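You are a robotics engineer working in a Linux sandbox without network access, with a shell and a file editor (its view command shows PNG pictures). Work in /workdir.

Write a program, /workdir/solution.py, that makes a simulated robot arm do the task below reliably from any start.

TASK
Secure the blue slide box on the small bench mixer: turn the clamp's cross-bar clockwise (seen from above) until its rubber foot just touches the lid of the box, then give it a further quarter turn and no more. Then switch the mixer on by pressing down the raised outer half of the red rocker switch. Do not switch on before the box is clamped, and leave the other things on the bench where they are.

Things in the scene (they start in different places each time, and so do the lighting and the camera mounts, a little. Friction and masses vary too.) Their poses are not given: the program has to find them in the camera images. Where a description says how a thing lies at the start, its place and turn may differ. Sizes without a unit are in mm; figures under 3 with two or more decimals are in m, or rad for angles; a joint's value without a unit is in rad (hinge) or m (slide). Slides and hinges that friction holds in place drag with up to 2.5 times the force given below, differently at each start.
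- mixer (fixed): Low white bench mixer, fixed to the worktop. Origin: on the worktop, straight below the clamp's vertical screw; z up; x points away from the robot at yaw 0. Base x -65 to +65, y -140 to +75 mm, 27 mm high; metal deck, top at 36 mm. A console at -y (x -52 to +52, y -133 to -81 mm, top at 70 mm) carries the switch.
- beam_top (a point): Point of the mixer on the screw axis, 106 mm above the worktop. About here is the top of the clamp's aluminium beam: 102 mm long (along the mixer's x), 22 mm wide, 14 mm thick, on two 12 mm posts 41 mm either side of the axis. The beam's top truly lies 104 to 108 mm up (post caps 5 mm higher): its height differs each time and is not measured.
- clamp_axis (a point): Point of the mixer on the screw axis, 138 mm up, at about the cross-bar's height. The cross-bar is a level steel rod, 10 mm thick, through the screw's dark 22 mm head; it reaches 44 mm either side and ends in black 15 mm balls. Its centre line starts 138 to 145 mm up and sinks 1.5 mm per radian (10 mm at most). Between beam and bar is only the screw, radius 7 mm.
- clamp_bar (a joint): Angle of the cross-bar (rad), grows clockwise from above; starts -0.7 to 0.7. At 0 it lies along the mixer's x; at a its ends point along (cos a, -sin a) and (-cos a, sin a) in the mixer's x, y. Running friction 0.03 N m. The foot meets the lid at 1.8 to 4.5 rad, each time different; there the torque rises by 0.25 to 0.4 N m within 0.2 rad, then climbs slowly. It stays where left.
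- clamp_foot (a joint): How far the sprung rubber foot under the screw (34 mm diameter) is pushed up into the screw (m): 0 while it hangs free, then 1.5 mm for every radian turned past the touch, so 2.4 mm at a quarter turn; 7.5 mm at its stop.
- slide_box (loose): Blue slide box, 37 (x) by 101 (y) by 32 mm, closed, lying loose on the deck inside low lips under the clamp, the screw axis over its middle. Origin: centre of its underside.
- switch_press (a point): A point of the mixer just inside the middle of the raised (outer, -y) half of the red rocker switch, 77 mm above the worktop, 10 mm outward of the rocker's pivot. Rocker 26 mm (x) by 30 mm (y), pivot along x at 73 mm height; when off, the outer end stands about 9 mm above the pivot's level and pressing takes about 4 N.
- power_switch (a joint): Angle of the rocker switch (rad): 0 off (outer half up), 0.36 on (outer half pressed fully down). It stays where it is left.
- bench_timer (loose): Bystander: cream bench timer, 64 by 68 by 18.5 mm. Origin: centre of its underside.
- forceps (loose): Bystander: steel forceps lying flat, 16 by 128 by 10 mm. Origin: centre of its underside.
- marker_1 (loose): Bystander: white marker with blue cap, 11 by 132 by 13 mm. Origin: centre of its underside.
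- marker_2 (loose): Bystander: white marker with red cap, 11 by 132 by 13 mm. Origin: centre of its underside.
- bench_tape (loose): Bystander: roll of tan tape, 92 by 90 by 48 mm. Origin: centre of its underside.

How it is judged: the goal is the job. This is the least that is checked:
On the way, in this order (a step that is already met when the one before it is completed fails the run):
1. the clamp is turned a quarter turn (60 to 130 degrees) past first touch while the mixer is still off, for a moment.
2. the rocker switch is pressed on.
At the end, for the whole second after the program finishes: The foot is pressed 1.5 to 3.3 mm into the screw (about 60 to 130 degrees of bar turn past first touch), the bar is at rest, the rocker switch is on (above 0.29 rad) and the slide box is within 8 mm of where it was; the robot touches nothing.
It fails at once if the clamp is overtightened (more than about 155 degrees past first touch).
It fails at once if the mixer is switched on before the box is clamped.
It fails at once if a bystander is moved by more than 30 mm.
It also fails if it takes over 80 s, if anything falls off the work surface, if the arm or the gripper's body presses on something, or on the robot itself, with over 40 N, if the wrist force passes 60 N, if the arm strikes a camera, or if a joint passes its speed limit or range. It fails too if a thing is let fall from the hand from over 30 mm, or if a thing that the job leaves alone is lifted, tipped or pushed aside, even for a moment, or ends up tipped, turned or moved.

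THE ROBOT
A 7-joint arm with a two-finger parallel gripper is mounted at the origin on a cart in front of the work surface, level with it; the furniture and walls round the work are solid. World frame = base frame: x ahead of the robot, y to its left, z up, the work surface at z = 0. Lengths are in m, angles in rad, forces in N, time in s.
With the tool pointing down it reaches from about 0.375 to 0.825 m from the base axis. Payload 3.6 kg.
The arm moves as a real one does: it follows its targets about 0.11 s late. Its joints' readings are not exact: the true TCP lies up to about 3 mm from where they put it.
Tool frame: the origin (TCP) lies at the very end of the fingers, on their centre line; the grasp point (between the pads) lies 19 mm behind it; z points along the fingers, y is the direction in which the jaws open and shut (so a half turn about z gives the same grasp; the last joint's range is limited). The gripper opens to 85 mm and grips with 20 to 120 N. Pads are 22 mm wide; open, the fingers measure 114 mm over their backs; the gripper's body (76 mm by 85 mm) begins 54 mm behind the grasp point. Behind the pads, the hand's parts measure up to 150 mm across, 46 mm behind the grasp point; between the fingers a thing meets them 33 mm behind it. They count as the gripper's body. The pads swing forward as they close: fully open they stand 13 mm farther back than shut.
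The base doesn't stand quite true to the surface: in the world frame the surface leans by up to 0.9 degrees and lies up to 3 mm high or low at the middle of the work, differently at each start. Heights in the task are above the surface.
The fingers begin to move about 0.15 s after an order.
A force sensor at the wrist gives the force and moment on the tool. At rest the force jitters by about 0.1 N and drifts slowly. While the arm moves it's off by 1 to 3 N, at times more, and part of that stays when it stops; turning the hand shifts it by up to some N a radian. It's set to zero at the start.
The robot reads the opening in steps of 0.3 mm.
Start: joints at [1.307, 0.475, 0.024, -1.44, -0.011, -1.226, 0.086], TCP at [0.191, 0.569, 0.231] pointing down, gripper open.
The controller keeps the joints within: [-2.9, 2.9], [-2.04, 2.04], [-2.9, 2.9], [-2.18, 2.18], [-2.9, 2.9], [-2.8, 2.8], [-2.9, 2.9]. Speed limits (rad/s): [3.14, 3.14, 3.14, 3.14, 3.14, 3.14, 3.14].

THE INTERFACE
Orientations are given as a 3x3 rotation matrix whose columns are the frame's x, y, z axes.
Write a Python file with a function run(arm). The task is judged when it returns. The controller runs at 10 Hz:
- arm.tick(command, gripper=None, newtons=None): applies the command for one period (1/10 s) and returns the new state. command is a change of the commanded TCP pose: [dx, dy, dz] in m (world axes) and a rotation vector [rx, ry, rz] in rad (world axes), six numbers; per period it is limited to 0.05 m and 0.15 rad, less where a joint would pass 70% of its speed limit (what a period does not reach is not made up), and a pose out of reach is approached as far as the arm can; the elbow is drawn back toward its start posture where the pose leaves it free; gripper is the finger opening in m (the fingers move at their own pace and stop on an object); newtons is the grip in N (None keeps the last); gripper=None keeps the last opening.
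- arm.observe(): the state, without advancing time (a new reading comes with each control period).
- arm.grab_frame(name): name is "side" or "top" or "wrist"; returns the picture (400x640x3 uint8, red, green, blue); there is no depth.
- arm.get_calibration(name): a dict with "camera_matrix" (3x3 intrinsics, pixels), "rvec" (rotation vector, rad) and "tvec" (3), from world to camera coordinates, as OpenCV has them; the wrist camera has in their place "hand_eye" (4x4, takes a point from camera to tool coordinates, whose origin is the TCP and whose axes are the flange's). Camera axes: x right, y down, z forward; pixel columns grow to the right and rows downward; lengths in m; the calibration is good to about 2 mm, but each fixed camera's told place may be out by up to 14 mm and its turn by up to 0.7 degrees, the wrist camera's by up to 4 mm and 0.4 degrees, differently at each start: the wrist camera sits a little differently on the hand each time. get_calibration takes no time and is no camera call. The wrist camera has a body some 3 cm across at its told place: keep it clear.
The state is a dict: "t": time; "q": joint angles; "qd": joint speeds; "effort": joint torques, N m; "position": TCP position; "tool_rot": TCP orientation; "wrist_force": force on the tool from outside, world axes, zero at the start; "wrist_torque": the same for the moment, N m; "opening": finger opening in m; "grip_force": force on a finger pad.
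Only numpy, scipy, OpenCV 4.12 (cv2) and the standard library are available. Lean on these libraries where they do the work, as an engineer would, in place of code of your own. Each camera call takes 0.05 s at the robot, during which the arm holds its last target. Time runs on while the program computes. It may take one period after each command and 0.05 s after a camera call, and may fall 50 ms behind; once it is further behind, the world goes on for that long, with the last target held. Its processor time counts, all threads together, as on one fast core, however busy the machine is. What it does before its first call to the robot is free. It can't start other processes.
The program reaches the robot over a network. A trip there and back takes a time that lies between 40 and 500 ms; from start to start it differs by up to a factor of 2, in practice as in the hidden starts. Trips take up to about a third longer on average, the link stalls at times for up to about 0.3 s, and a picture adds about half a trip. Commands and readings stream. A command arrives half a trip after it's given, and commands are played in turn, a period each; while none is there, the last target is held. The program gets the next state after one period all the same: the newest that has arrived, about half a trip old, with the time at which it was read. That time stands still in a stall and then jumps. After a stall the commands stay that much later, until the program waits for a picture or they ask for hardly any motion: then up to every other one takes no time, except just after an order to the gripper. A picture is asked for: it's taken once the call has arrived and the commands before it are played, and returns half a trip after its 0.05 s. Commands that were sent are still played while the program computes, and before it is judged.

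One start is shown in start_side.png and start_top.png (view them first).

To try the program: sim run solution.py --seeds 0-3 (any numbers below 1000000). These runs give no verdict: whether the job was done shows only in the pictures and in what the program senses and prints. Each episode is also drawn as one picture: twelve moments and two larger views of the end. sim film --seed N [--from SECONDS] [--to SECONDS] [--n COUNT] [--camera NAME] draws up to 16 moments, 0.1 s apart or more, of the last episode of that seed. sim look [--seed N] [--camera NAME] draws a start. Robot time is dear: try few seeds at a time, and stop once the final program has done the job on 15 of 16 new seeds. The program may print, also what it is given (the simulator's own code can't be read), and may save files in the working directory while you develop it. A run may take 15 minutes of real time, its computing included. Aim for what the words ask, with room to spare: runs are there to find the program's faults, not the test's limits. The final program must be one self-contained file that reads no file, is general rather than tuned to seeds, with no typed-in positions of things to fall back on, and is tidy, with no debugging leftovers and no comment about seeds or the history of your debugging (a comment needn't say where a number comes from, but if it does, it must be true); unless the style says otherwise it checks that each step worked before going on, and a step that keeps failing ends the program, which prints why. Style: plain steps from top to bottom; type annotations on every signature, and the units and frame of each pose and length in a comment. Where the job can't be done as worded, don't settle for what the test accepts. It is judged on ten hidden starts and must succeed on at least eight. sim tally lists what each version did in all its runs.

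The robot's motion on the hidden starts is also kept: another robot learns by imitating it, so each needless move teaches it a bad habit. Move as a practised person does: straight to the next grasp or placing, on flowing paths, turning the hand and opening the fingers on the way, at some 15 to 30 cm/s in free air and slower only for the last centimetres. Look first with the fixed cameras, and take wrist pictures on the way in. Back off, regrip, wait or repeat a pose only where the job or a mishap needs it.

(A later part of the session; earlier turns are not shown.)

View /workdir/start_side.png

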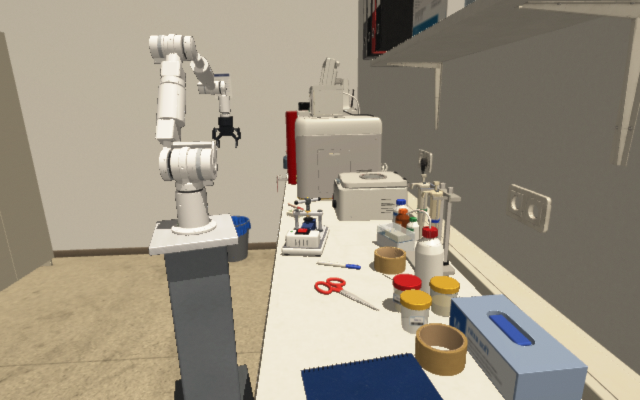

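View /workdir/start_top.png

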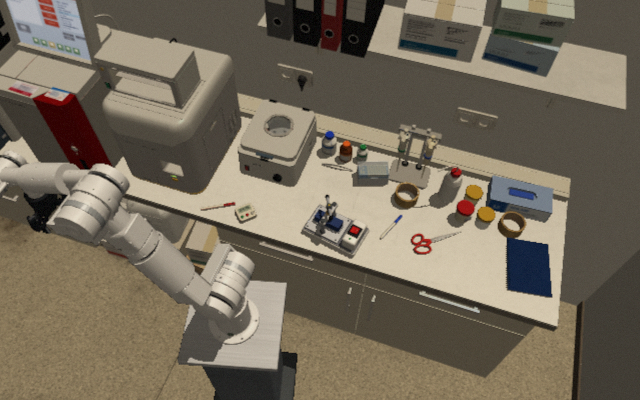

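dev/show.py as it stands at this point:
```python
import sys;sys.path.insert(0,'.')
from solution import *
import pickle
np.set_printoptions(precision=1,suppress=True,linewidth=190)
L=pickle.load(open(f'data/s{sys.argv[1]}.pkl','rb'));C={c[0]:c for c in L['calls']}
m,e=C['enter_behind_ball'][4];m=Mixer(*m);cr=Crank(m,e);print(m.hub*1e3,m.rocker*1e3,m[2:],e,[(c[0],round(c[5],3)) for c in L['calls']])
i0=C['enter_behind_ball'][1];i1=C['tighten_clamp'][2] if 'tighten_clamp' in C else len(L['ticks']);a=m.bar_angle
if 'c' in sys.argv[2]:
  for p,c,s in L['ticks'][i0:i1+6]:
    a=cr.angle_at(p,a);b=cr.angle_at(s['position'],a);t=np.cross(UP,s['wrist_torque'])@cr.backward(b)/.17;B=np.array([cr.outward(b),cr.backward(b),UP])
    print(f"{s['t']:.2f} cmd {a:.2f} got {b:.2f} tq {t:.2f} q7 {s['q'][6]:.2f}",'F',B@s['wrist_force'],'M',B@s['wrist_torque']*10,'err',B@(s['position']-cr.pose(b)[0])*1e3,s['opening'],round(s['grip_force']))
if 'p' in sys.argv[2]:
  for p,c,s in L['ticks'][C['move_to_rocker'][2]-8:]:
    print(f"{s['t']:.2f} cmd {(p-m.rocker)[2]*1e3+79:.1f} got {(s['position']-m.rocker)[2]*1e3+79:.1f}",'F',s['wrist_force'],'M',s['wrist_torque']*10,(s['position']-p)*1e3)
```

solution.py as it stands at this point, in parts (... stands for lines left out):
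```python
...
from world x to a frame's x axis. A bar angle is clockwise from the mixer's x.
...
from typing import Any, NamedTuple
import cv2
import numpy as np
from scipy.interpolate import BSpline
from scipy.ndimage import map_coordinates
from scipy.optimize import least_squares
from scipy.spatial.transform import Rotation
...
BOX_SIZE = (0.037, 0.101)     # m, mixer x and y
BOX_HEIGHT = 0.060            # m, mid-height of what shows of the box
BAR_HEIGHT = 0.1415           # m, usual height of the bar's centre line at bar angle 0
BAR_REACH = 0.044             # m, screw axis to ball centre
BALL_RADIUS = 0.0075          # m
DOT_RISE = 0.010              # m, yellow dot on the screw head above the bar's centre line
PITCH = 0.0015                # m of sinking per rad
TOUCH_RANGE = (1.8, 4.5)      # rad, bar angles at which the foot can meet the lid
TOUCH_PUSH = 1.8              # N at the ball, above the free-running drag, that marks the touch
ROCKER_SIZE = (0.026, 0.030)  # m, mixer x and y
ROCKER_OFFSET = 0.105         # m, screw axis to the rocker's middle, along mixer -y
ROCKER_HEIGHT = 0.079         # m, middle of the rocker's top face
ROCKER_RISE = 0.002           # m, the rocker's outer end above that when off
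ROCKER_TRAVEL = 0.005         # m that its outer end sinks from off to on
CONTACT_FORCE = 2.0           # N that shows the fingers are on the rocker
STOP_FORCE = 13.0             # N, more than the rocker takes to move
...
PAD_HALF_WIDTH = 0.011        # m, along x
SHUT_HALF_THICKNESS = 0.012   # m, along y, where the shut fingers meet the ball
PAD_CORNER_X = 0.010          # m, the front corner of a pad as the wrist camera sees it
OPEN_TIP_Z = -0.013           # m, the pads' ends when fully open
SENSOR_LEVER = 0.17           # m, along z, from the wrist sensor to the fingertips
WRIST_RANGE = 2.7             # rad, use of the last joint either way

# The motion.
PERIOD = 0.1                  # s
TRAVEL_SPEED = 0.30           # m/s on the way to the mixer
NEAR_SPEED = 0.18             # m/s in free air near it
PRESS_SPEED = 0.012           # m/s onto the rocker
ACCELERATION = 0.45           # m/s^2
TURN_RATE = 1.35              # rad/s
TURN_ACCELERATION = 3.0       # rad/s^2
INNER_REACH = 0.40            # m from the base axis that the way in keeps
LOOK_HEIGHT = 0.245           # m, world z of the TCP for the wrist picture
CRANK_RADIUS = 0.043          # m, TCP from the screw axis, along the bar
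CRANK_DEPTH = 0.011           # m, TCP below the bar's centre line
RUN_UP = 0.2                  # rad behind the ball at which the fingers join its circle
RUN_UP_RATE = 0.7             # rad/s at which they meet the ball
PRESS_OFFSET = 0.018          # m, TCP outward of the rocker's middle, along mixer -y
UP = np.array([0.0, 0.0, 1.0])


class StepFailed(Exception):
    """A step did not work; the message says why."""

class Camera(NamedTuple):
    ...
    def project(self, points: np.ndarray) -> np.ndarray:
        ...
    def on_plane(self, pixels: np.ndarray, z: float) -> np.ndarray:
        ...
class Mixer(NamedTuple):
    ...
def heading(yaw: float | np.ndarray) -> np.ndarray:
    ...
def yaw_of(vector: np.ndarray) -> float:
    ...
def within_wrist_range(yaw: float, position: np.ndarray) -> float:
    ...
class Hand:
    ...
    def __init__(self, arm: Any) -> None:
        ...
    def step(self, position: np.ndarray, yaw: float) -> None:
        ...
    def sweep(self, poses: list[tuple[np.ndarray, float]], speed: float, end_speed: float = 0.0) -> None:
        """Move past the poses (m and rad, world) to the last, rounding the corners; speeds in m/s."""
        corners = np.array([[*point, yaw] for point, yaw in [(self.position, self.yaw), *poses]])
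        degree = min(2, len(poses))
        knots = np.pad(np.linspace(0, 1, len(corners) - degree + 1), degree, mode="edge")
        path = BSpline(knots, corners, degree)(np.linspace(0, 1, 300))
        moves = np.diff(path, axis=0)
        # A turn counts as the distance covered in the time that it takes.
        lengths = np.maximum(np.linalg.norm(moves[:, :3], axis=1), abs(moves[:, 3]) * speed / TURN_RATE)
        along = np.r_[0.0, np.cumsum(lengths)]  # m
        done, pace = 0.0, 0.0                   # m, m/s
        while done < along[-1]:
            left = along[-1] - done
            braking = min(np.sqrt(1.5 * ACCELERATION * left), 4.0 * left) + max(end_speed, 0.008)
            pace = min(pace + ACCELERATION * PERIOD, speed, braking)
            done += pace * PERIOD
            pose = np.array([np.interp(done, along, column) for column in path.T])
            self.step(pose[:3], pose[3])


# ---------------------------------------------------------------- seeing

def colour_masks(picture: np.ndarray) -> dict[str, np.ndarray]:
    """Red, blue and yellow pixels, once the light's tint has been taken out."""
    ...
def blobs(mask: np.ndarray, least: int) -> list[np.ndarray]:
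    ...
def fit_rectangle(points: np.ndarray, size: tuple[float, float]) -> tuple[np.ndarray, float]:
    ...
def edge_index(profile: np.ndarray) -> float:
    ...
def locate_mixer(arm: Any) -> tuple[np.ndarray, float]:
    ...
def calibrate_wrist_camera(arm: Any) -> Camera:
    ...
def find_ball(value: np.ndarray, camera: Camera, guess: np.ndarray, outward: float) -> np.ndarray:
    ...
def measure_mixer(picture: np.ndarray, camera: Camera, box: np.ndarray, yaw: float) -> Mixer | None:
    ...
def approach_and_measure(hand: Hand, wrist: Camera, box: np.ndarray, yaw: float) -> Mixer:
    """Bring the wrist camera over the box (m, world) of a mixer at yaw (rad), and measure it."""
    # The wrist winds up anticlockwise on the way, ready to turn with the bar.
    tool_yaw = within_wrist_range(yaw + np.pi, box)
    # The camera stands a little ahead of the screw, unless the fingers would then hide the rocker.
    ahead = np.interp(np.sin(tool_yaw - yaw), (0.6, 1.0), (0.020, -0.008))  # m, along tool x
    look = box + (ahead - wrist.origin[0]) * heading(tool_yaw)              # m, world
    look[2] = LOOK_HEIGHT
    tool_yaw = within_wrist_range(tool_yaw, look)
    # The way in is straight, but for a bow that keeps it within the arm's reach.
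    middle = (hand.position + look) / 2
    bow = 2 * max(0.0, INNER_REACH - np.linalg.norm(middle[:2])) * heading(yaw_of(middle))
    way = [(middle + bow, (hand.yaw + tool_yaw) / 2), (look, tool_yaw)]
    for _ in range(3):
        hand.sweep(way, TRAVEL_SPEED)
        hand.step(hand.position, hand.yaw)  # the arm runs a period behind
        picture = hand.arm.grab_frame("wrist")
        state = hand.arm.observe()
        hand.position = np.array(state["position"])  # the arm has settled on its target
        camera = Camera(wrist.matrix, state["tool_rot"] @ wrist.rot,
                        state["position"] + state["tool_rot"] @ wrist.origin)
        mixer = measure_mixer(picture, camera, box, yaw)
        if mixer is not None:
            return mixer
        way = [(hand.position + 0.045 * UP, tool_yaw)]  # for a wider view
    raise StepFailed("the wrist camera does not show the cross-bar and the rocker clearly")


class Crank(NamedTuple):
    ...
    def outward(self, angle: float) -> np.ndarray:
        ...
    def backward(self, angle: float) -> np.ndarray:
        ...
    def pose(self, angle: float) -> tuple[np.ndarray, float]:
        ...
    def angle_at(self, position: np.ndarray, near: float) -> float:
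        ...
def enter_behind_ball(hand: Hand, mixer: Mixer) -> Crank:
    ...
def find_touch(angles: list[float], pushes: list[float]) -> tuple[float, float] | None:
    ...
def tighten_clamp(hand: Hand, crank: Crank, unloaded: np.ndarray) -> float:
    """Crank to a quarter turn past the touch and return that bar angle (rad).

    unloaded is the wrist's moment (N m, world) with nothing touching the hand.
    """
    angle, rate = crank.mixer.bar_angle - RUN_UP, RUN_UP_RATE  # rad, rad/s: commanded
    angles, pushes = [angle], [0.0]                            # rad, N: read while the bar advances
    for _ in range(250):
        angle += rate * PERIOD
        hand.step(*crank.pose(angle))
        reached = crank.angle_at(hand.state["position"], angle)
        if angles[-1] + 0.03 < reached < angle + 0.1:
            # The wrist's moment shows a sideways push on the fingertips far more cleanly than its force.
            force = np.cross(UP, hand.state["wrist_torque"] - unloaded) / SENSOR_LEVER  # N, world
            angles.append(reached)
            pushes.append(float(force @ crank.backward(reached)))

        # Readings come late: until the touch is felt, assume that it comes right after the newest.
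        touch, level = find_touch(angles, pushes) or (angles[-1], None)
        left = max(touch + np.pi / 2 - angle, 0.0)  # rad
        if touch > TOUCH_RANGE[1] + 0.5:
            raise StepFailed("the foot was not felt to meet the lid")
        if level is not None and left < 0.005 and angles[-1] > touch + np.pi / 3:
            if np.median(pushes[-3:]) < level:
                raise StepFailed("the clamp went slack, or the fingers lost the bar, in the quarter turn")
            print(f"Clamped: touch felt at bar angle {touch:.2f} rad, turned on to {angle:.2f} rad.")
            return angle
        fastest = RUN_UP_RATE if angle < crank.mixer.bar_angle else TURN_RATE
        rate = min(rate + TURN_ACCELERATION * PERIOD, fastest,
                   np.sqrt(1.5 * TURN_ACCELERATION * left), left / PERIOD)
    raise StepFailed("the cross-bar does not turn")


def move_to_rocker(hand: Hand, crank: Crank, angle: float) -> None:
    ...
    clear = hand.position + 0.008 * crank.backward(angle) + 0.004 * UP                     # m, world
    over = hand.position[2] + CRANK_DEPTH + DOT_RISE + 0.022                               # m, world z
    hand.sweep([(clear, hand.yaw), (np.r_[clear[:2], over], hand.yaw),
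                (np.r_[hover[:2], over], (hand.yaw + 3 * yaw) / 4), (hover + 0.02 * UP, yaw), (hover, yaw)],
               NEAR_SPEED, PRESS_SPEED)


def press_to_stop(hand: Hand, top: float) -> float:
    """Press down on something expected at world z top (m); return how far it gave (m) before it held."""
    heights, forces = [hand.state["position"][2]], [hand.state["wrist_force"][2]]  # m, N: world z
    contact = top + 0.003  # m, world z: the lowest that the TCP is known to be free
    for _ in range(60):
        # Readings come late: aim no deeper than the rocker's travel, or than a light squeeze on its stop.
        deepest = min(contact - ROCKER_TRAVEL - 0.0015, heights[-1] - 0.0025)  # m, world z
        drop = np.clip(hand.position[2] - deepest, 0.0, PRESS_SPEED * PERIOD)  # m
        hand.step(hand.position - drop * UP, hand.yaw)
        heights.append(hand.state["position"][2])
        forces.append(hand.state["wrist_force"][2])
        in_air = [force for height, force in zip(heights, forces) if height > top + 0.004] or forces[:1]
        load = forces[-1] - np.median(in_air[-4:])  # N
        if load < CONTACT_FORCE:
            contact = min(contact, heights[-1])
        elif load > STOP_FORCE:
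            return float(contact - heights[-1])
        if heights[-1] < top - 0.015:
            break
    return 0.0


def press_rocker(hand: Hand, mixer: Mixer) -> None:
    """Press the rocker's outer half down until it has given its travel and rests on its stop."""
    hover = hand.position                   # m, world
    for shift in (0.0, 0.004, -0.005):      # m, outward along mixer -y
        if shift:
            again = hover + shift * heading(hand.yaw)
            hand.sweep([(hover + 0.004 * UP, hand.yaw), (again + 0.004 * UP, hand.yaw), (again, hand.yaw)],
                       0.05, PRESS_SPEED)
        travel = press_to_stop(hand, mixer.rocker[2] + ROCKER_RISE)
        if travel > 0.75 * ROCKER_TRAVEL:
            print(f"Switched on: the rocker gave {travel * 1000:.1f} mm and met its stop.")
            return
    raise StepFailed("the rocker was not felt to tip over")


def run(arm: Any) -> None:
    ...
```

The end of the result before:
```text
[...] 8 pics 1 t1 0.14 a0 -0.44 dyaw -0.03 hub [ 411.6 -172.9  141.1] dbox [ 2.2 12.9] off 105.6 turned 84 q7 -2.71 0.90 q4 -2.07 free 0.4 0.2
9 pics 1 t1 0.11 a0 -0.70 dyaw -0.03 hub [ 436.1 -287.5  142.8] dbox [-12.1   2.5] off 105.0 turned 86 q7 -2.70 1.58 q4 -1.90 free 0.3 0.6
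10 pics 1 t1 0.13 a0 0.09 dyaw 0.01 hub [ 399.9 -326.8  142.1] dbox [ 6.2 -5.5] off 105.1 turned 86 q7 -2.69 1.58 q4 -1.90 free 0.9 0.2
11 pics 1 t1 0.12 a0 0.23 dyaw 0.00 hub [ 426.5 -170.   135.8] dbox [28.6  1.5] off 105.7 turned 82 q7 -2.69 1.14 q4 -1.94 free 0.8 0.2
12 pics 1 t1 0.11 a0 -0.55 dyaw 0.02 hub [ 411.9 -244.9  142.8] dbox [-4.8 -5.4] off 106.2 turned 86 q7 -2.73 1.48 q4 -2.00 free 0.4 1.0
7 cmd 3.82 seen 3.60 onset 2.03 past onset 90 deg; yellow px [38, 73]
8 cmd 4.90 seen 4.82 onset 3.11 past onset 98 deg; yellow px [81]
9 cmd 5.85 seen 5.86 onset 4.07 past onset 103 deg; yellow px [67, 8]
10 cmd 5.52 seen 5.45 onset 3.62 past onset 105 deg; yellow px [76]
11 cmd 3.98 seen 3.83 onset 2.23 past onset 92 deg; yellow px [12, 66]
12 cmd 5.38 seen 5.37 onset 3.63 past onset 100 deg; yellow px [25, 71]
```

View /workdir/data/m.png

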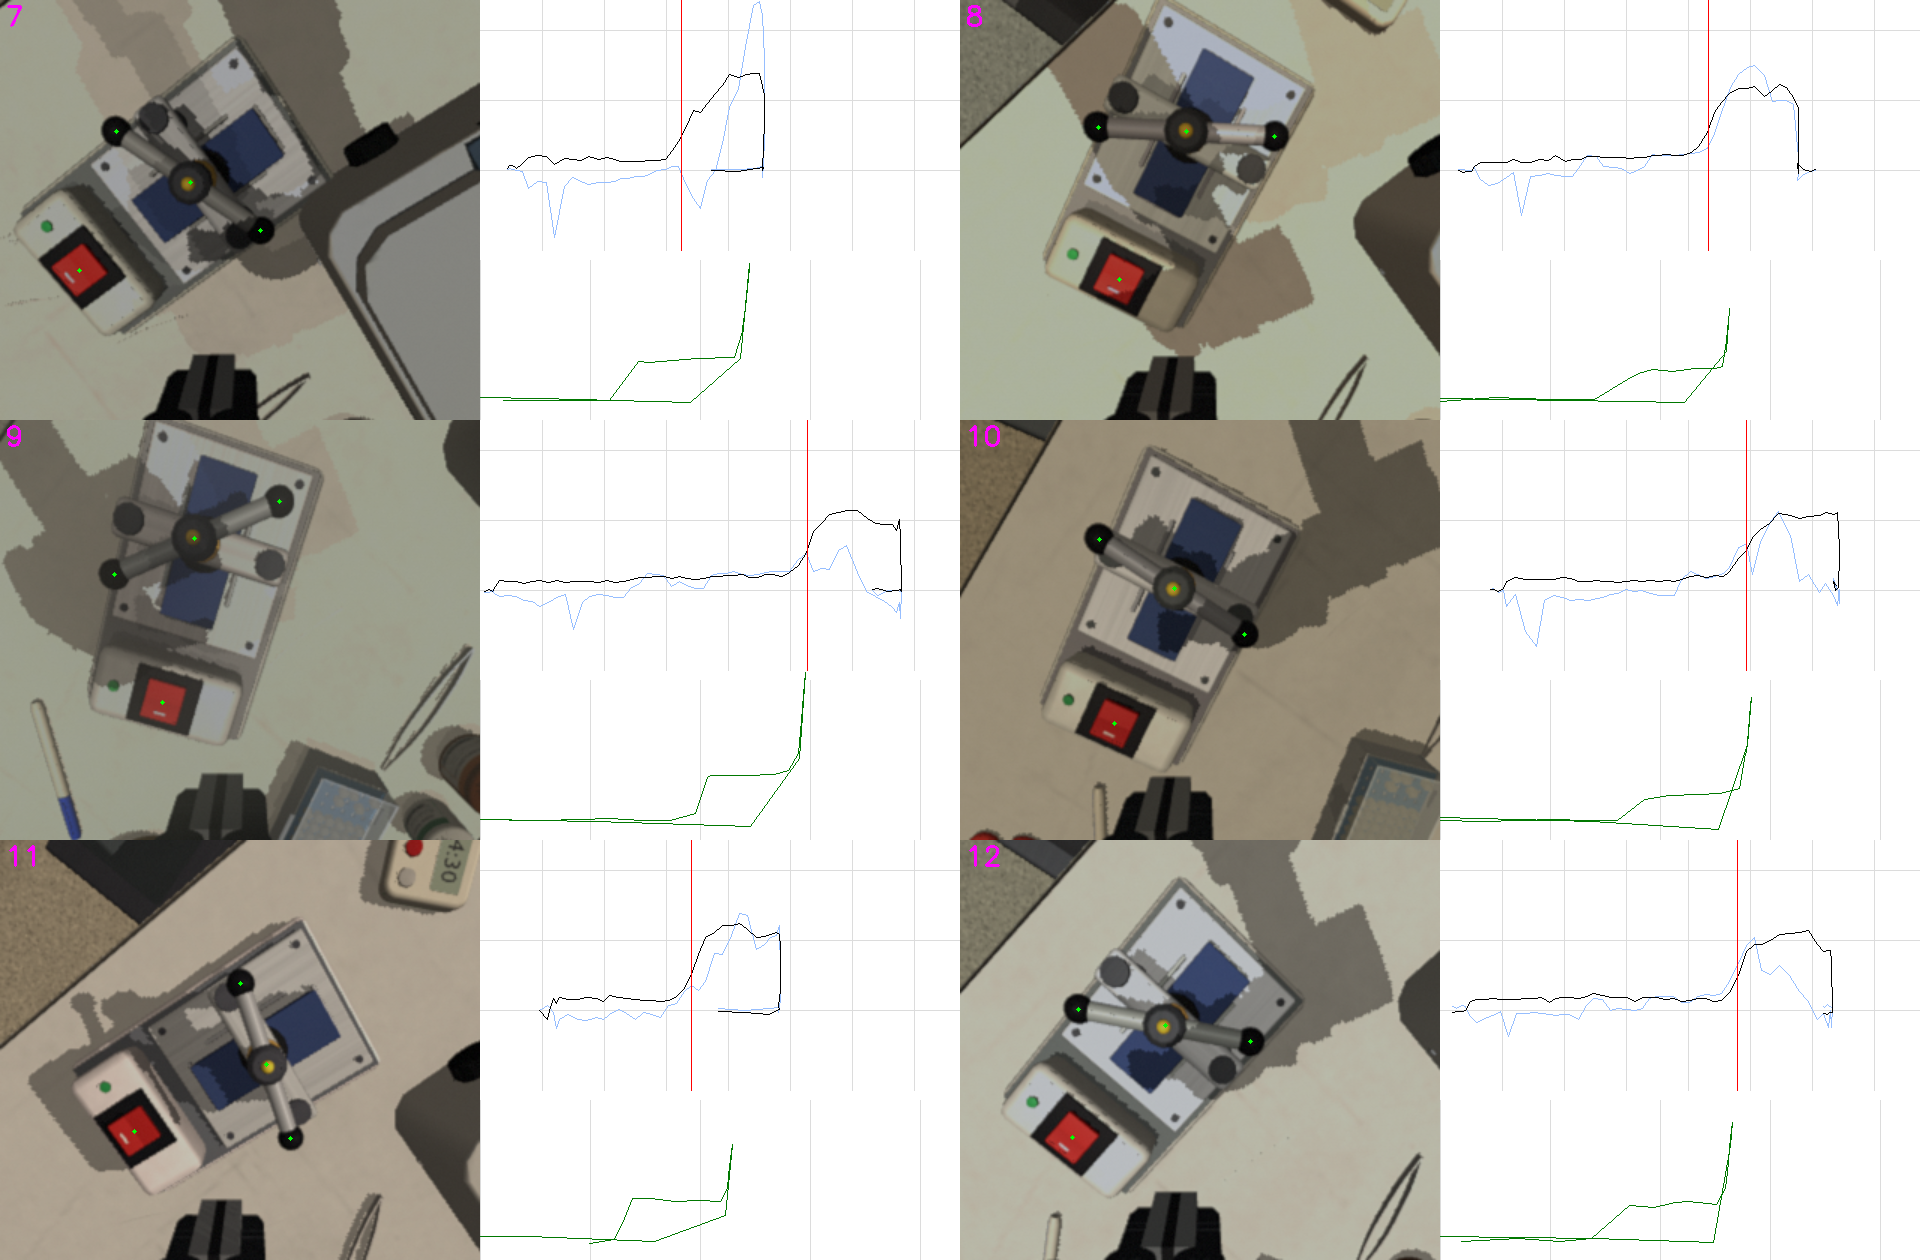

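```bash
cd /workdir; python3 - <<'E'
s=open('solution.py').read()
def rep(a,b):
    global s
    assert s.count(a)==1,a
    s=s.replace(a,b)
rep("ROCKER_SIZE = ","TOUCH_LAG = 0.1               # rad by which that mark follows the touch, less the arm's give\nROCKER_SIZE = ")
rep("left = max(touch + np.pi / 2 - angle, 0.0)","left = max(touch - TOUCH_LAG + np.pi / 2 - angle, 0.0)")
rep("angles[-1] > touch + np.pi / 3","angles[-1] > angle - 0.55")
rep("drop = np.clip(hand.position[2] - deepest, 0.0, PRESS_SPEED * PERIOD)  # m","drop = np.clip(hand.position[2] - deepest, CREEP_SPEED * PERIOD, PRESS_SPEED * PERIOD)  # m")
rep("# Readings come late: aim no deeper than the rocker's travel, or than a light squeeze on its stop.","# Readings come late: past the rocker's travel and a light squeeze on its stop, only creep.")
rep("heights[-1] - 0.0025)","heights[-1] - 0.002)")
rep("\nACCELERATION = ","\nCREEP_SPEED = 0.002           # m/s against its stop\nACCELERATION = ")
rep("(0.0, 0.004, -0.005)","(0.0, -0.005, 0.005)")
open('solution.py','w').write(s)
rep("        if mixer is not None:\n","        if mixer is not None and _:\n")
rep("PRESS_OFFSET = 0.018","PRESS_OFFSET = 0.028")
open('dev/diag.py','w').write(s+open('dev/tail.py').read())
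import pickle,numpy as np
L=pickle.load(open('data/s11.pkl','rb'));print([int(np.linalg.norm(c[:3])*1e3) for p,c,s in L['ticks']])
E
sim run dev/diag.py --seeds 13; cat solution.py | sed -n 1,125p
```

```text
[4, 8, 13, 17, 22, 26, 29, 29, 29, 29, 29, 29, 29, 29, 29, 29, 29, 29, 29, 29, 29, 29, 29, 29, 29, 29, 29, 26, 22, 19, 13, 7, 4, 2, 1, 0, 0, 4, 8, 13, 17, 17, 17, 17, 17, 16, 9, 5, 1, 3, 3, 3, 4, 6, 6, 6, 6, 6, 6, 6, 6, 6, 6, 6, 6, 6, 6, 6, 6, 6, 6, 6, 6, 6, 6, 6, 6, 6, 5, 4, 2, 0, 4, 8, 13, 17, 17, 17, 17, 17, 17, 17, 17, 17, 17, 16, 9, 5, 3, 2, 0, 1, 1, 1, 1, 1, 1, 0, 0, 0, 0, 0, 4, 8, 7, 4, 2, 1, 0]
seed 13: ran (23.66 s)
  peaks (forces smoothed over 0.04 s; joint_speed as a share of its limit): {'wrist_N': 35.31, 'joint_speed': 0.49}
  printed:
    Clamped: touch felt at bar angle 3.72 rad, turned on to 5.19 rad.
    Switched on: the rocker gave 9.1 mm and met its stop.
    LOG data/r_85811325.pkl
seed 13 drawn, picture: /workdir/pics/film_25_13.png
1 run
"""Clamp the slide box on the bench mixer, then switch the mixer on.

The cross-bar may need more turn than the last joint has, so it is not gripped:
the shut fingertips crank one of its balls round in a single sweep, and the
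wrist force tells where the foot meets the lid.

Lengths are in m, angles in rad, forces in N. Points are in the world frame
unless a comment says otherwise. A yaw is the anticlockwise angle about world z
from world x to a frame's x axis. A bar angle is clockwise from the mixer's x.
"""
from typing import Any, NamedTuple

import cv2
import numpy as np
from scipy.interpolate import BSpline
from scipy.ndimage import map_coordinates
from scipy.optimize import least_squares
from scipy.spatial.transform import Rotation

# The mixer. Heights are above the worktop.
BOX_SIZE = (0.037, 0.101)     # m, mixer x and y
BOX_HEIGHT = 0.060            # m, mid-height of what shows of the box
BAR_HEIGHT = 0.1415           # m, usual height of the bar's centre line at bar angle 0
BAR_REACH = 0.044             # m, screw axis to ball centre
BALL_RADIUS = 0.0075          # m
DOT_RISE = 0.010              # m, yellow dot on the screw head above the bar's centre line
PITCH = 0.0015                # m of sinking per rad
TOUCH_RANGE = (1.8, 4.5)      # rad, bar angles at which the foot can meet the lid
TOUCH_PUSH = 1.8              # N at the ball, above the free-running drag, that marks the touch
TOUCH_LAG = 0.1               # rad by which that mark follows the touch, less the arm's give
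ROCKER_SIZE = (0.026, 0.030)  # m, mixer x and y
ROCKER_OFFSET = 0.105         # m, screw axis to the rocker's middle, along mixer -y
ROCKER_HEIGHT = 0.079         # m, middle of the rocker's top face
ROCKER_RISE = 0.002           # m, the rocker's outer end above that when off
ROCKER_TRAVEL = 0.005         # m that its outer end sinks from off to on
CONTACT_FORCE = 2.0           # N that shows the fingers are on the rocker
STOP_FORCE = 13.0             # N, more than the rocker takes to move

# The hand. Lengths are in the tool frame.
PAD_HALF_WIDTH = 0.011        # m, along x
SHUT_HALF_THICKNESS = 0.012   # m, along y, where the shut fingers meet the ball
PAD_CORNER_X = 0.010          # m, the front corner of a pad as the wrist camera sees it
OPEN_TIP_Z = -0.013           # m, the pads' ends when fully open
SENSOR_LEVER = 0.17           # m, along z, from the wrist sensor to the fingertips
WRIST_RANGE = 2.7             # rad, use of the last joint either way

# The motion.
PERIOD = 0.1                  # s
TRAVEL_SPEED = 0.30           # m/s on the way to the mixer
NEAR_SPEED = 0.18             # m/s in free air near it
PRESS_SPEED = 0.012           # m/s onto the rocker
CREEP_SPEED = 0.002           # m/s against its stop
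ACCELERATION = 0.45           # m/s^2
TURN_RATE = 1.35              # rad/s
TURN_ACCELERATION = 3.0       # rad/s^2
INNER_REACH = 0.40            # m from the base axis that the way in keeps
LOOK_HEIGHT = 0.245           # m, world z of the TCP for the wrist picture
CRANK_RADIUS = 0.043          # m, TCP from the screw axis, along the bar
CRANK_DEPTH = 0.011           # m, TCP below the bar's centre line
RUN_UP = 0.2                  # rad behind the ball at which the fingers join its circle
RUN_UP_RATE = 0.7             # rad/s at which they meet the ball
PRESS_OFFSET = 0.018          # m, TCP outward of the rocker's middle, along mixer -y
UP = np.array([0.0, 0.0, 1.0])


class StepFailed(Exception):
    """A step did not work; the message says why."""


class Camera(NamedTuple):
    """A pinhole camera placed in some frame (world or tool), z being that frame's."""

    matrix: np.ndarray  # 3x3 intrinsics, pixels
    rot: np.ndarray     # camera axes in the frame
    origin: np.ndarray  # m, in the frame

    def project(self, points: np.ndarray) -> np.ndarray:
        """Pixels (column, row) of points (m, in the frame)."""
        rays = (points - self.origin) @ self.rot @ self.matrix.T
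        return rays[..., :2] / rays[..., 2:]

    def on_plane(self, pixels: np.ndarray, z: float) -> np.ndarray:
        """Points (m, in the frame) where the pixels' rays have the given z (m)."""
        rays = np.insert(np.asarray(pixels, float), 2, 1.0, axis=-1)
        rays = rays @ np.linalg.inv(self.matrix).T @ self.rot.T
        return self.origin + rays * (z - self.origin[2]) / rays[..., 2:]


class Mixer(NamedTuple):
    """The mixer as measured with the wrist camera."""

    hub: np.ndarray     # m, world: middle of the cross-bar before it is turned
    rocker: np.ndarray  # m, world: middle of the rocker's top face
    yaw: float          # rad, world
    bar_angle: float    # rad, before it is turned


def heading(yaw: float | np.ndarray) -> np.ndarray:
    """Level unit vectors (world) at the given yaws (rad)."""
    return np.stack([np.cos(yaw), np.sin(yaw), np.zeros_like(yaw)], axis=-1)


def yaw_of(vector: np.ndarray) -> float:
    """Yaw (rad) of a world vector."""
    return float(np.arctan2(vector[1], vector[0]))


def within_wrist_range(yaw: float, position: np.ndarray) -> float:
    """The tool yaw (rad) nearest to yaw that the last joint allows at position (m, world)."""
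    return float(np.clip(yaw, yaw_of(position) - WRIST_RANGE, yaw_of(position) + WRIST_RANGE))


class Hand:
    """The downward-pointing tool: its commanded pose and the newest state."""

    def __init__(self, arm: Any) -> None:
        self.arm = arm
        self.state = arm.observe()
        self.position = np.array(self.state["position"])  # m, world
        self.rot = np.array(self.state["tool_rot"])       # tool axes, world
        self.yaw = yaw_of(self.rot[:, 0])                 # rad, world, never wrapped
        self.force_limit = 35.0                           # N at the wrist

    def step(self, position: np.ndarray, yaw: float) -> None:
        """Command a TCP position (m, world) and yaw (rad) for one period, fingers shut."""
```

```bash
cd /workdir; mv data/r_85811325.pkl data/sd13.pkl; python3 dev/show.py d13 p | cut -c1-60; python3 -c "
import pickle,cv2,numpy as np
cv2.imwrite('data/m.png',np.hstack([cv2.resize(pickle.load(open(f'data/s{n}.pkl','rb'))['pics'][-2][1][80:210,360:480,::-1],None,fx=4,fy=4,interpolation=cv2.INTER_CUBIC) for n in('d13',11,12)]+[cv2.resize(pickle.load(open('data/p1_0.pkl','rb'))['pics'][0][0][80:210,360:480,::-1],None,fx=4,fy=4,interpolation=cv2.INTER_CUBIC)]))"
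```

View /workdir/data/m.png

```text
[ 500.6 -179.8  142.4] [ 483.3 -283.1   79. ] (-0.1653332856
13.14 cmd 135.0 got 163.3 F [ 1.7 -0.7  0.3] M [ 0.  -0.  -0
13.25 cmd 117.0 got 159.6 F [ 1.3 -0.1  1.3] M [-0.2 -0.3 -0
13.35 cmd 101.5 got 150.9 F [0.6 0.2 0.4] M [-0.1  0.2 -0.5]
13.44 cmd 92.2 got 139.1 F [ 1.  -2.5 -0.6] M [-0.7  0.  -0.
13.51 cmd 86.6 got 127.9 F [ 0.7 -1.2 -0.3] M [-0.2 -0.2 -0.
13.51 cmd 83.2 got 127.9 F [ 0.7 -1.2 -0.3] M [-0.2 -0.2 -0.
13.75 cmd 81.2 got 97.9 F [ 2.7  0.3 -0.3] M [-0.2 -0.2 -0.3
13.85 cmd 81.2 got 92.8 F [ 2.8 -0.2 -0. ] M [-0.3 -0.  -0.5
13.95 cmd 80.0 got 89.2 F [ 1.7 -0.3 -0.5] M [ 0.1 -0.1 -0.5
14.04 cmd 78.8 got 86.6 F [ 2.  -0.3 -0.2] M [-0.1 -0.  -0.6
14.15 cmd 77.6 got 84.8 F [ 1.9 -0.2 -0.4] M [-0.1 -0.1 -0.4
14.24 cmd 76.4 got 83.3 F [ 2.1 -0.5 -0.6] M [-0.2 -0.4 -0.5
14.34 cmd 75.2 got 81.7 F [ 2.1 -0.2 -0.1] M [-0.1 -0.2 -0.4
14.45 cmd 74.0 got 80.0 F [ 2.1 -0.4 -0.2] M [-0.1 -0.1 -0.6
14.55 cmd 72.8 got 78.8 F [ 2.2  0.  -0.6] M [-0.2 -0.1 -0.5
14.65 cmd 71.6 got 78.2 F [ 2.2 -0.2 -0.4] M [-0.3  0.  -0.6
14.75 cmd 70.4 got 77.5 F [ 1.8 -0.1 -0.3] M [ 0.1 -0.  -0.6
14.85 cmd 69.2 got 76.6 F [ 1.9 -0.3 -0.3] M [-0.  -0.2 -0.4
14.94 cmd 68.0 got 75.7 F [ 1.8 -0.4 -0. ] M [-0.2 -0.2 -0.6
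15.05 cmd 66.8 got 74.5 F [ 2.  -0.6 -0. ] M [-0.2 -0.3 -0.4
15.15 cmd 65.6 got 73.3 F [ 1.8 -0.3 -0.1] M [-0.1 -0.3 -0.4
15.24 cmd 64.4 got 72.3 F [2.  0.1 0.2] M [-0.  -0.3 -0.5] [
15.35 cmd 63.2 got 71.1 F [ 1.8 -0.1  0.2] M [-0.4 -0.  -0.4
15.43 cmd 62.0 got 70.3 F [1.5 0.6 5. ] M [ 2.   0.7 -0.3] [
15.55 cmd 60.8 got 70.0 F [-1.4  3.3 16.2] M [ 7.7  5.6 -0.2
15.65 cmd 65.3 got 69.9 F [-3.2  5.  23.5] M [11.7  9.1  0. 
15.73 cmd 70.3 got 69.7 F [-4.5  6.6 30.4] M [15.1 11.8 -0.1
15.85 cmd 75.3 got 69.7 F [-5.   6.9 30.3] M [15.8 12.9 -0.2
15.94 cmd 80.3 got 70.2 F [-2.7  3.   8. ] M [ 6.6  8.6 -0.1
16.05 cmd 85.0 got 72.4 F [ 3.1 -0.8 -0.4] M [-0.8 -1.1 -0.7
16.14 cmd 83.4 got 75.9 F [ 2.5 -0.8 -0.6] M [-0.  -0.2 -0.5
16.24 cmd 81.4 got 81.1 F [ 1.4 -0.7 -0.6] M [-0.1 -0.2 -0.2
16.35 cmd 81.2 got 86.4 F [ 1.9 -0.5 -0.1] M [-0.3 -0.2 -0.4
16.45 cmd 80.0 got 87.7 F [ 1.9 -0.  -0.1] M [-0.2 -0.3 -0.4
16.54 cmd 78.8 got 87.3 F [ 1.9 -0.1  0. ] M [-0.2 -0.3 -0.5
16.65 cmd 77.6 got 86.1 F [2.1 0.1 0.1] M [ 0.1 -0.3 -0.6] [
16.75 cmd 76.4 got 85.1 F [ 2.2 -0.5 -0.2] M [ 0.2  0.  -0.6
16.85 cmd 75.2 got 84.2 F [ 1.9 -0.1 -0.1] M [-0.3 -0.  -0.2
16.95 cmd 74.0 got 83.4 F [ 2.4 -0.5 -0. ] M [-0.1 -0.2 -0.5
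17.04 cmd 73.1 got 82.7 F [ 2.  -0.4 -0.3] M [ 0.1 -0.1 -0.7
17.14 cmd 72.4 got 81.0 F [ 1.7 -0.1 -0.5] M [-0.3 -0.3 -0.5
17.24 cmd 71.2 got 79.2 F [ 1.6 -0.   0.5] M [-0.  -0.3 -0.4
17.34 cmd 70.0 got 77.9 F [2.3 0.1 2.1] M [ 0.1  0.  -0.5] [
17.45 cmd 68.9 got 77.2 F [ 0.7 -0.2  5.7] M [ 0.8  1.6 -0.4
17.55 cmd 68.7 got 76.2 F [ 1.6 -0.5  5.8] M [-0.   0.2 -0.4
17.65 cmd 68.5 got 75.0 F [ 1.9 -0.3  5.5] M [-0.  -0.7 -0.6
17.75 cmd 68.3 got 74.0 F [ 2.1 -0.9  5. ] M [-0.1 -0.5 -0.4
17.85 cmd 68.1 got 73.4 F [ 1.5 -0.8  5.1] M [-0.3 -0.3 -0.6
17.94 cmd 67.6 got 72.9 F [ 1.8 -0.6  4.6] M [-0.3 -0.3 -0.4
18.04 cmd 67.1 got 72.6 F [ 2.2 -0.5  6.2] M [ 0.2 -0.9 -0.4
18.06 cmd 66.8 got 72.6 F [ 2.3 -0.5  6.5] M [ 0.2 -0.6 -0.5
18.25 cmd 66.6 got 72.3 F [ 1.6 -0.8 11.5] M [ 0.2 -0.1 -0.3
18.35 cmd 66.4 got 71.2 F [ 2.3 -2.7  2.4] M [-5.5 -1.1 -0.6
18.45 cmd 65.4 got 71.0 F [ 2.5 -3.1  2.4] M [-5.9 -1.6 -0.5
18.55 cmd 65.2 got 70.8 F [ 2.  -5.4  4.1] M [-9.5 -0.2 -0.7
18.65 cmd 65.0 got 70.7 F [ 1.6 -5.6  5.5] M [-9.3  0.5 -0.4
18.75 cmd 64.8 got 70.3 F [ 1.4 -4.9  5.9] M [-8.7  0.7 -0.2
18.85 cmd 64.5 got 70.2 F [ 0.7 -3.7 10.2] M [-5.9  1.9 -0.4
18.94 cmd 64.3 got 70.2 F [ 0.6 -3.  13.3] M [-4.3  2.5 -0.5
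19.05 cmd 68.8 got 70.1 F [ 0.8 -2.7 16. ] M [-3.6  2.3 -0.4
19.15 cmd 77.8 got 70.1 F [ 0.8 -2.2 17.7] M [-3.   1.8 -0.4
19.23 cmd 85.2 got 70.1 F [ 1.  -2.  19.7] M [-2.6  1.6 -0.2
19.35 cmd 89.7 got 70.4 F [ 4.5 -7.7 -1. ] M [-15.2  -4.3  -
19.45 cmd 92.3 got 74.6 F [ 4.6 -6.8 -3. ] M [-12.9  -5.5  -
19.55 cmd 93.9 got 80.7 F [ 0.9  0.1 -0.6] M [ 0.  -0.3 -0.7
19.65 cmd 94.3 got 87.5 F [ 1.7 -0.8  0.3] M [-0.2 -0.3 -0.5
```

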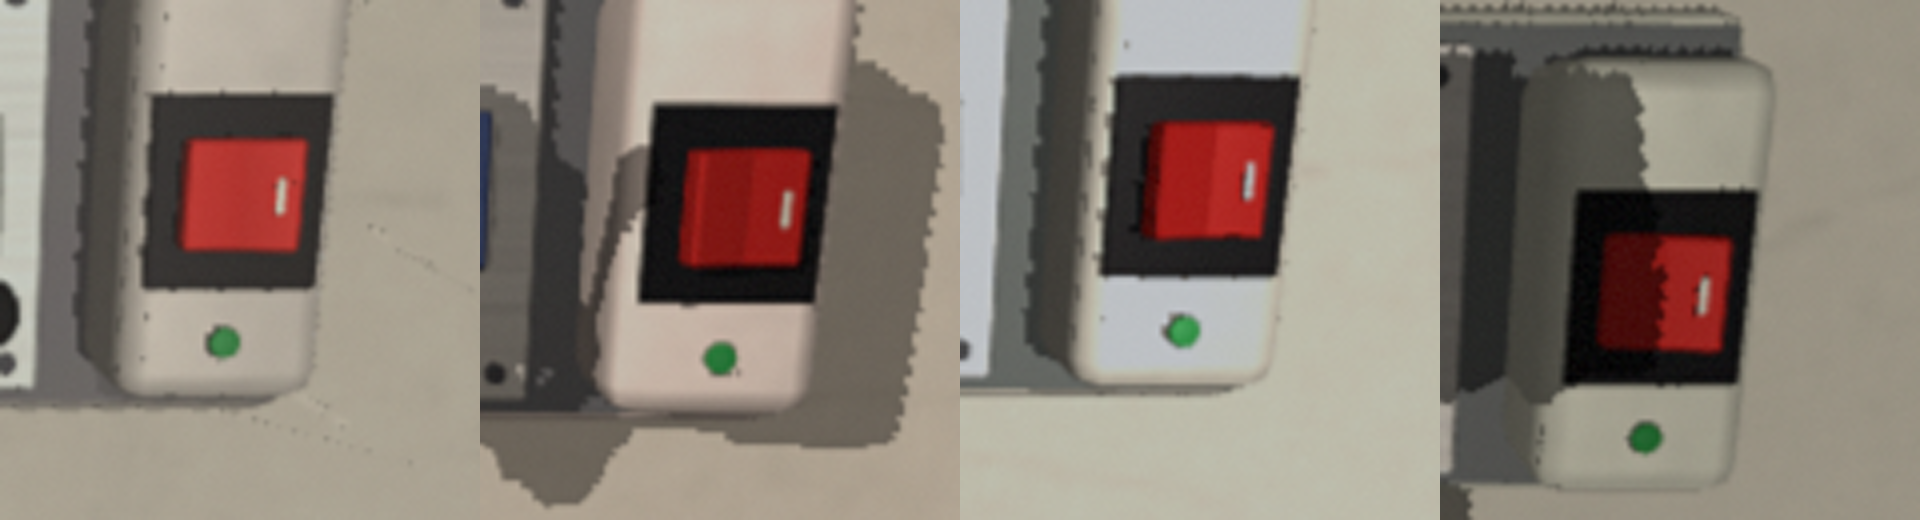

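```bash
cd /workdir; python3 - <<'E'
s=open('solution.py').read()
def rep(a,b):
    global s
    assert s.count(a)==1,a
    s=s.replace(a,b)
a=s.index("def press_to_stop")
s=s[:a]+'''def press_to_stop(hand: Hand, top: float) -> bool:
    """Press on the rocker's end, expected at world z top (m); True if it gave its travel and then held."""
    heights, forces = [hand.state["position"][2]], [hand.state["wrist_force"][2]]  # m, N: world z
    free = top + 0.003  # m, world z: the lowest that the TCP is known to be free
    loaded = []         # m, world z of the TCP at each reading since then
    for _ in range(60):
        # Readings come late: past the rocker's travel and a light squeeze on its stop, only creep.
        deepest = min(free - ROCKER_TRAVEL - 0.0015, heights[-1] - 0.002)                       # m, world z
        drop = np.clip(hand.position[2] - deepest, CREEP_SPEED * PERIOD, PRESS_SPEED * PERIOD)  # m
        hand.step(hand.position - drop * UP, hand.yaw)
        heights.append(hand.state["position"][2])
        forces.append(hand.state["wrist_force"][2])
        in_air = [force for height, force in zip(heights, forces) if height > top + 0.004] or forces[:1]
        load = forces[-1] - np.median(in_air[-4:])  # N
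        if load < CONTACT_FORCE and len(loaded) < 2:
            free, loaded = min(free, heights[-1]), []
        else:
            loaded.append(heights[-1])
        if load > STOP_FORCE:
            # Too short a way means that the fingers missed it, too long that they slid off it.
            return free - loaded[-1] > 0.75 * ROCKER_TRAVEL and loaded[0] - loaded[-1] < 1.4 * ROCKER_TRAVEL
        if heights[-1] < top - 0.015:
            break
    return False


def press_rocker(hand: Hand, mixer: Mixer) -> None:
    """Press the rocker's outer half down to its stop, then lift off outward so as not to drag it back."""
    hover, outward = hand.position, heading(hand.yaw)  # m, world; unit vector along mixer -y
    for shift in (0.0, -0.004, 0.004):                 # m, outward
        if shift:
            again = hover + shift * outward            # m, world
            way = [hover + 0.005 * outward + 0.004 * UP, again + 0.004 * UP, again]
            hand.sweep([(point, hand.yaw) for point in way], 0.05, PRESS_SPEED)
        if press_to_stop(hand, mixer.rocker[2] + ROCKER_RISE):
            print("Switched on: the rocker gave its travel and met its stop.")
            hand.withdraw(0.03 * UP + 0.006 * outward)
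            return
        print("The rocker was not felt to tip over.")
    raise StepFailed("three presses did not switch the mixer on")


def run(arm: Any) -> None:
    """Do the job, or stop at the first step that fails and say why."""
    hand = Hand(arm)
    try:
        box, yaw = locate_mixer(arm)
        wrist = calibrate_wrist_camera(arm)
        mixer = approach_and_measure(hand, wrist, box, yaw)
        unloaded = arm.observe()["wrist_torque"]  # N m, world
        crank = enter_behind_ball(hand, mixer)
        angle = tighten_clamp(hand, crank, unloaded)
        move_to_rocker(hand, crank, angle)
        press_rocker(hand, mixer)
    except StepFailed as failure:
        print(f"Stopped: {failure}.")
        hand.withdraw(0.03 * UP)
'''
rep('''            self.step(pose[:3], pose[3])
''','''            self.step(pose[:3], pose[3])

    def withdraw(self, offset: np.ndarray) -> None:
        """End by moving clear by an offset (m, world), whatever force is still being read."""
        self.force_limit = np.inf
        self.sweep([(self.position + offset, self.yaw)], NEAR_SPEED)
''')
rep("PRESS_OFFSET = 0.018","PRESS_OFFSET = 0.017")
rep("wrist force tells","wrist sensor tells")
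open('solution.py','w').write(s)
rep("PRESS_OFFSET = 0.017","PRESS_OFFSET = 0.024")
open('dev/diag.py','w').write(s+open('dev/tail.py').read())
E
sim run dev/diag.py --seeds 13; mv data/r_85811325.pkl data/sd13.pkl; python3 dev/show.py d13 p | cut -c1-50 | tail -n +12;python3 -c "
import pickle,cv2,numpy as np
cv2.imwrite('data/m.png',np.hstack([cv2.resize(pickle.load(open(f'data/s{n}.pkl','rb'))['pics'][-2][1][80:210,360:480,::-1],None,fx=4,fy=4,interpolation=cv2.INTER_CUBIC) for n in('d13',12)]))"
```

View /workdir/data/m.png

```text
seed 13: ran (18.8 s)
  peaks (forces smoothed over 0.04 s; joint_speed as a share of its limit): {'wrist_N': 21.15, 'joint_speed': 0.48}
  printed:
    Clamped: touch felt at bar angle 3.74 rad, turned on to 5.21 rad.
    Switched on: the rocker gave its travel and met its stop.
    LOG data/r_85811325.pkl
seed 13 drawn, picture: /workdir/pics/film_26_13.png
1 run
12.74 cmd 77.7 got 86.6 F [ 1.9  0.  -0.1] M [-0.1
12.85 cmd 76.5 got 84.6 F [ 1.9  0.  -0.2] M [ 0.1
12.96 cmd 75.3 got 82.7 F [1.9 0.5 0.2] M [-0.1 -0
13.05 cmd 74.1 got 81.2 F [ 1.8 -0.5  0.2] M [-0.1
13.14 cmd 72.9 got 79.7 F [ 1.9 -0.4 -0. ] M [ 0. 
13.25 cmd 71.7 got 78.2 F [ 1.1 -0.2  3.8] M [ 0.6
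13.35 cmd 70.5 got 77.2 F [ 1.  -1.   6.2] M [-1.1
13.44 cmd 69.5 got 76.3 F [ 0.8 -2.1  6.1] M [-2.6
13.51 cmd 69.3 got 75.6 F [ 0.7 -2.4  6.2] M [-3. 
13.51 cmd 69.1 got 75.6 F [ 0.7 -2.4  6.2] M [-3. 
13.75 cmd 68.9 got 73.1 F [ 1.1 -1.6  8.7] M [-1.9
13.85 cmd 67.7 got 73.0 F [ 1.4 -1.3  9.4] M [-1.7
13.95 cmd 67.3 got 73.0 F [ 0.5 -1.1 10.3] M [-0.9
14.04 cmd 67.1 got 72.9 F [ 0.4 -0.7 12.3] M [ 0. 
14.15 cmd 66.9 got 72.7 F [-0.7  0.6 17.7] M [ 2.8
14.24 cmd 71.4 got 72.6 F [-1.1  0.8 19.4] M [ 4. 
14.34 cmd 80.2 got 72.5 F [-1.3  1.3 20.8] M [ 4. 
14.45 cmd 87.7 got 72.6 F [-1.1  0.5 16.1] M [ 2.8
14.55 cmd 92.2 got 73.5 F [ 0.9 -2.5 -0.9] M [-4.1
14.65 cmd 94.9 got 78.6 F [ 1.7 -0.1 -0.9] M [ 0.1
14.75 cmd 96.5 got 87.0 F [1.5 0.2 0.3] M [-0.1 -0
14.85 cmd 96.9 got 93.2 F [ 1.8 -0.4 -0.2] M [-0.1
```

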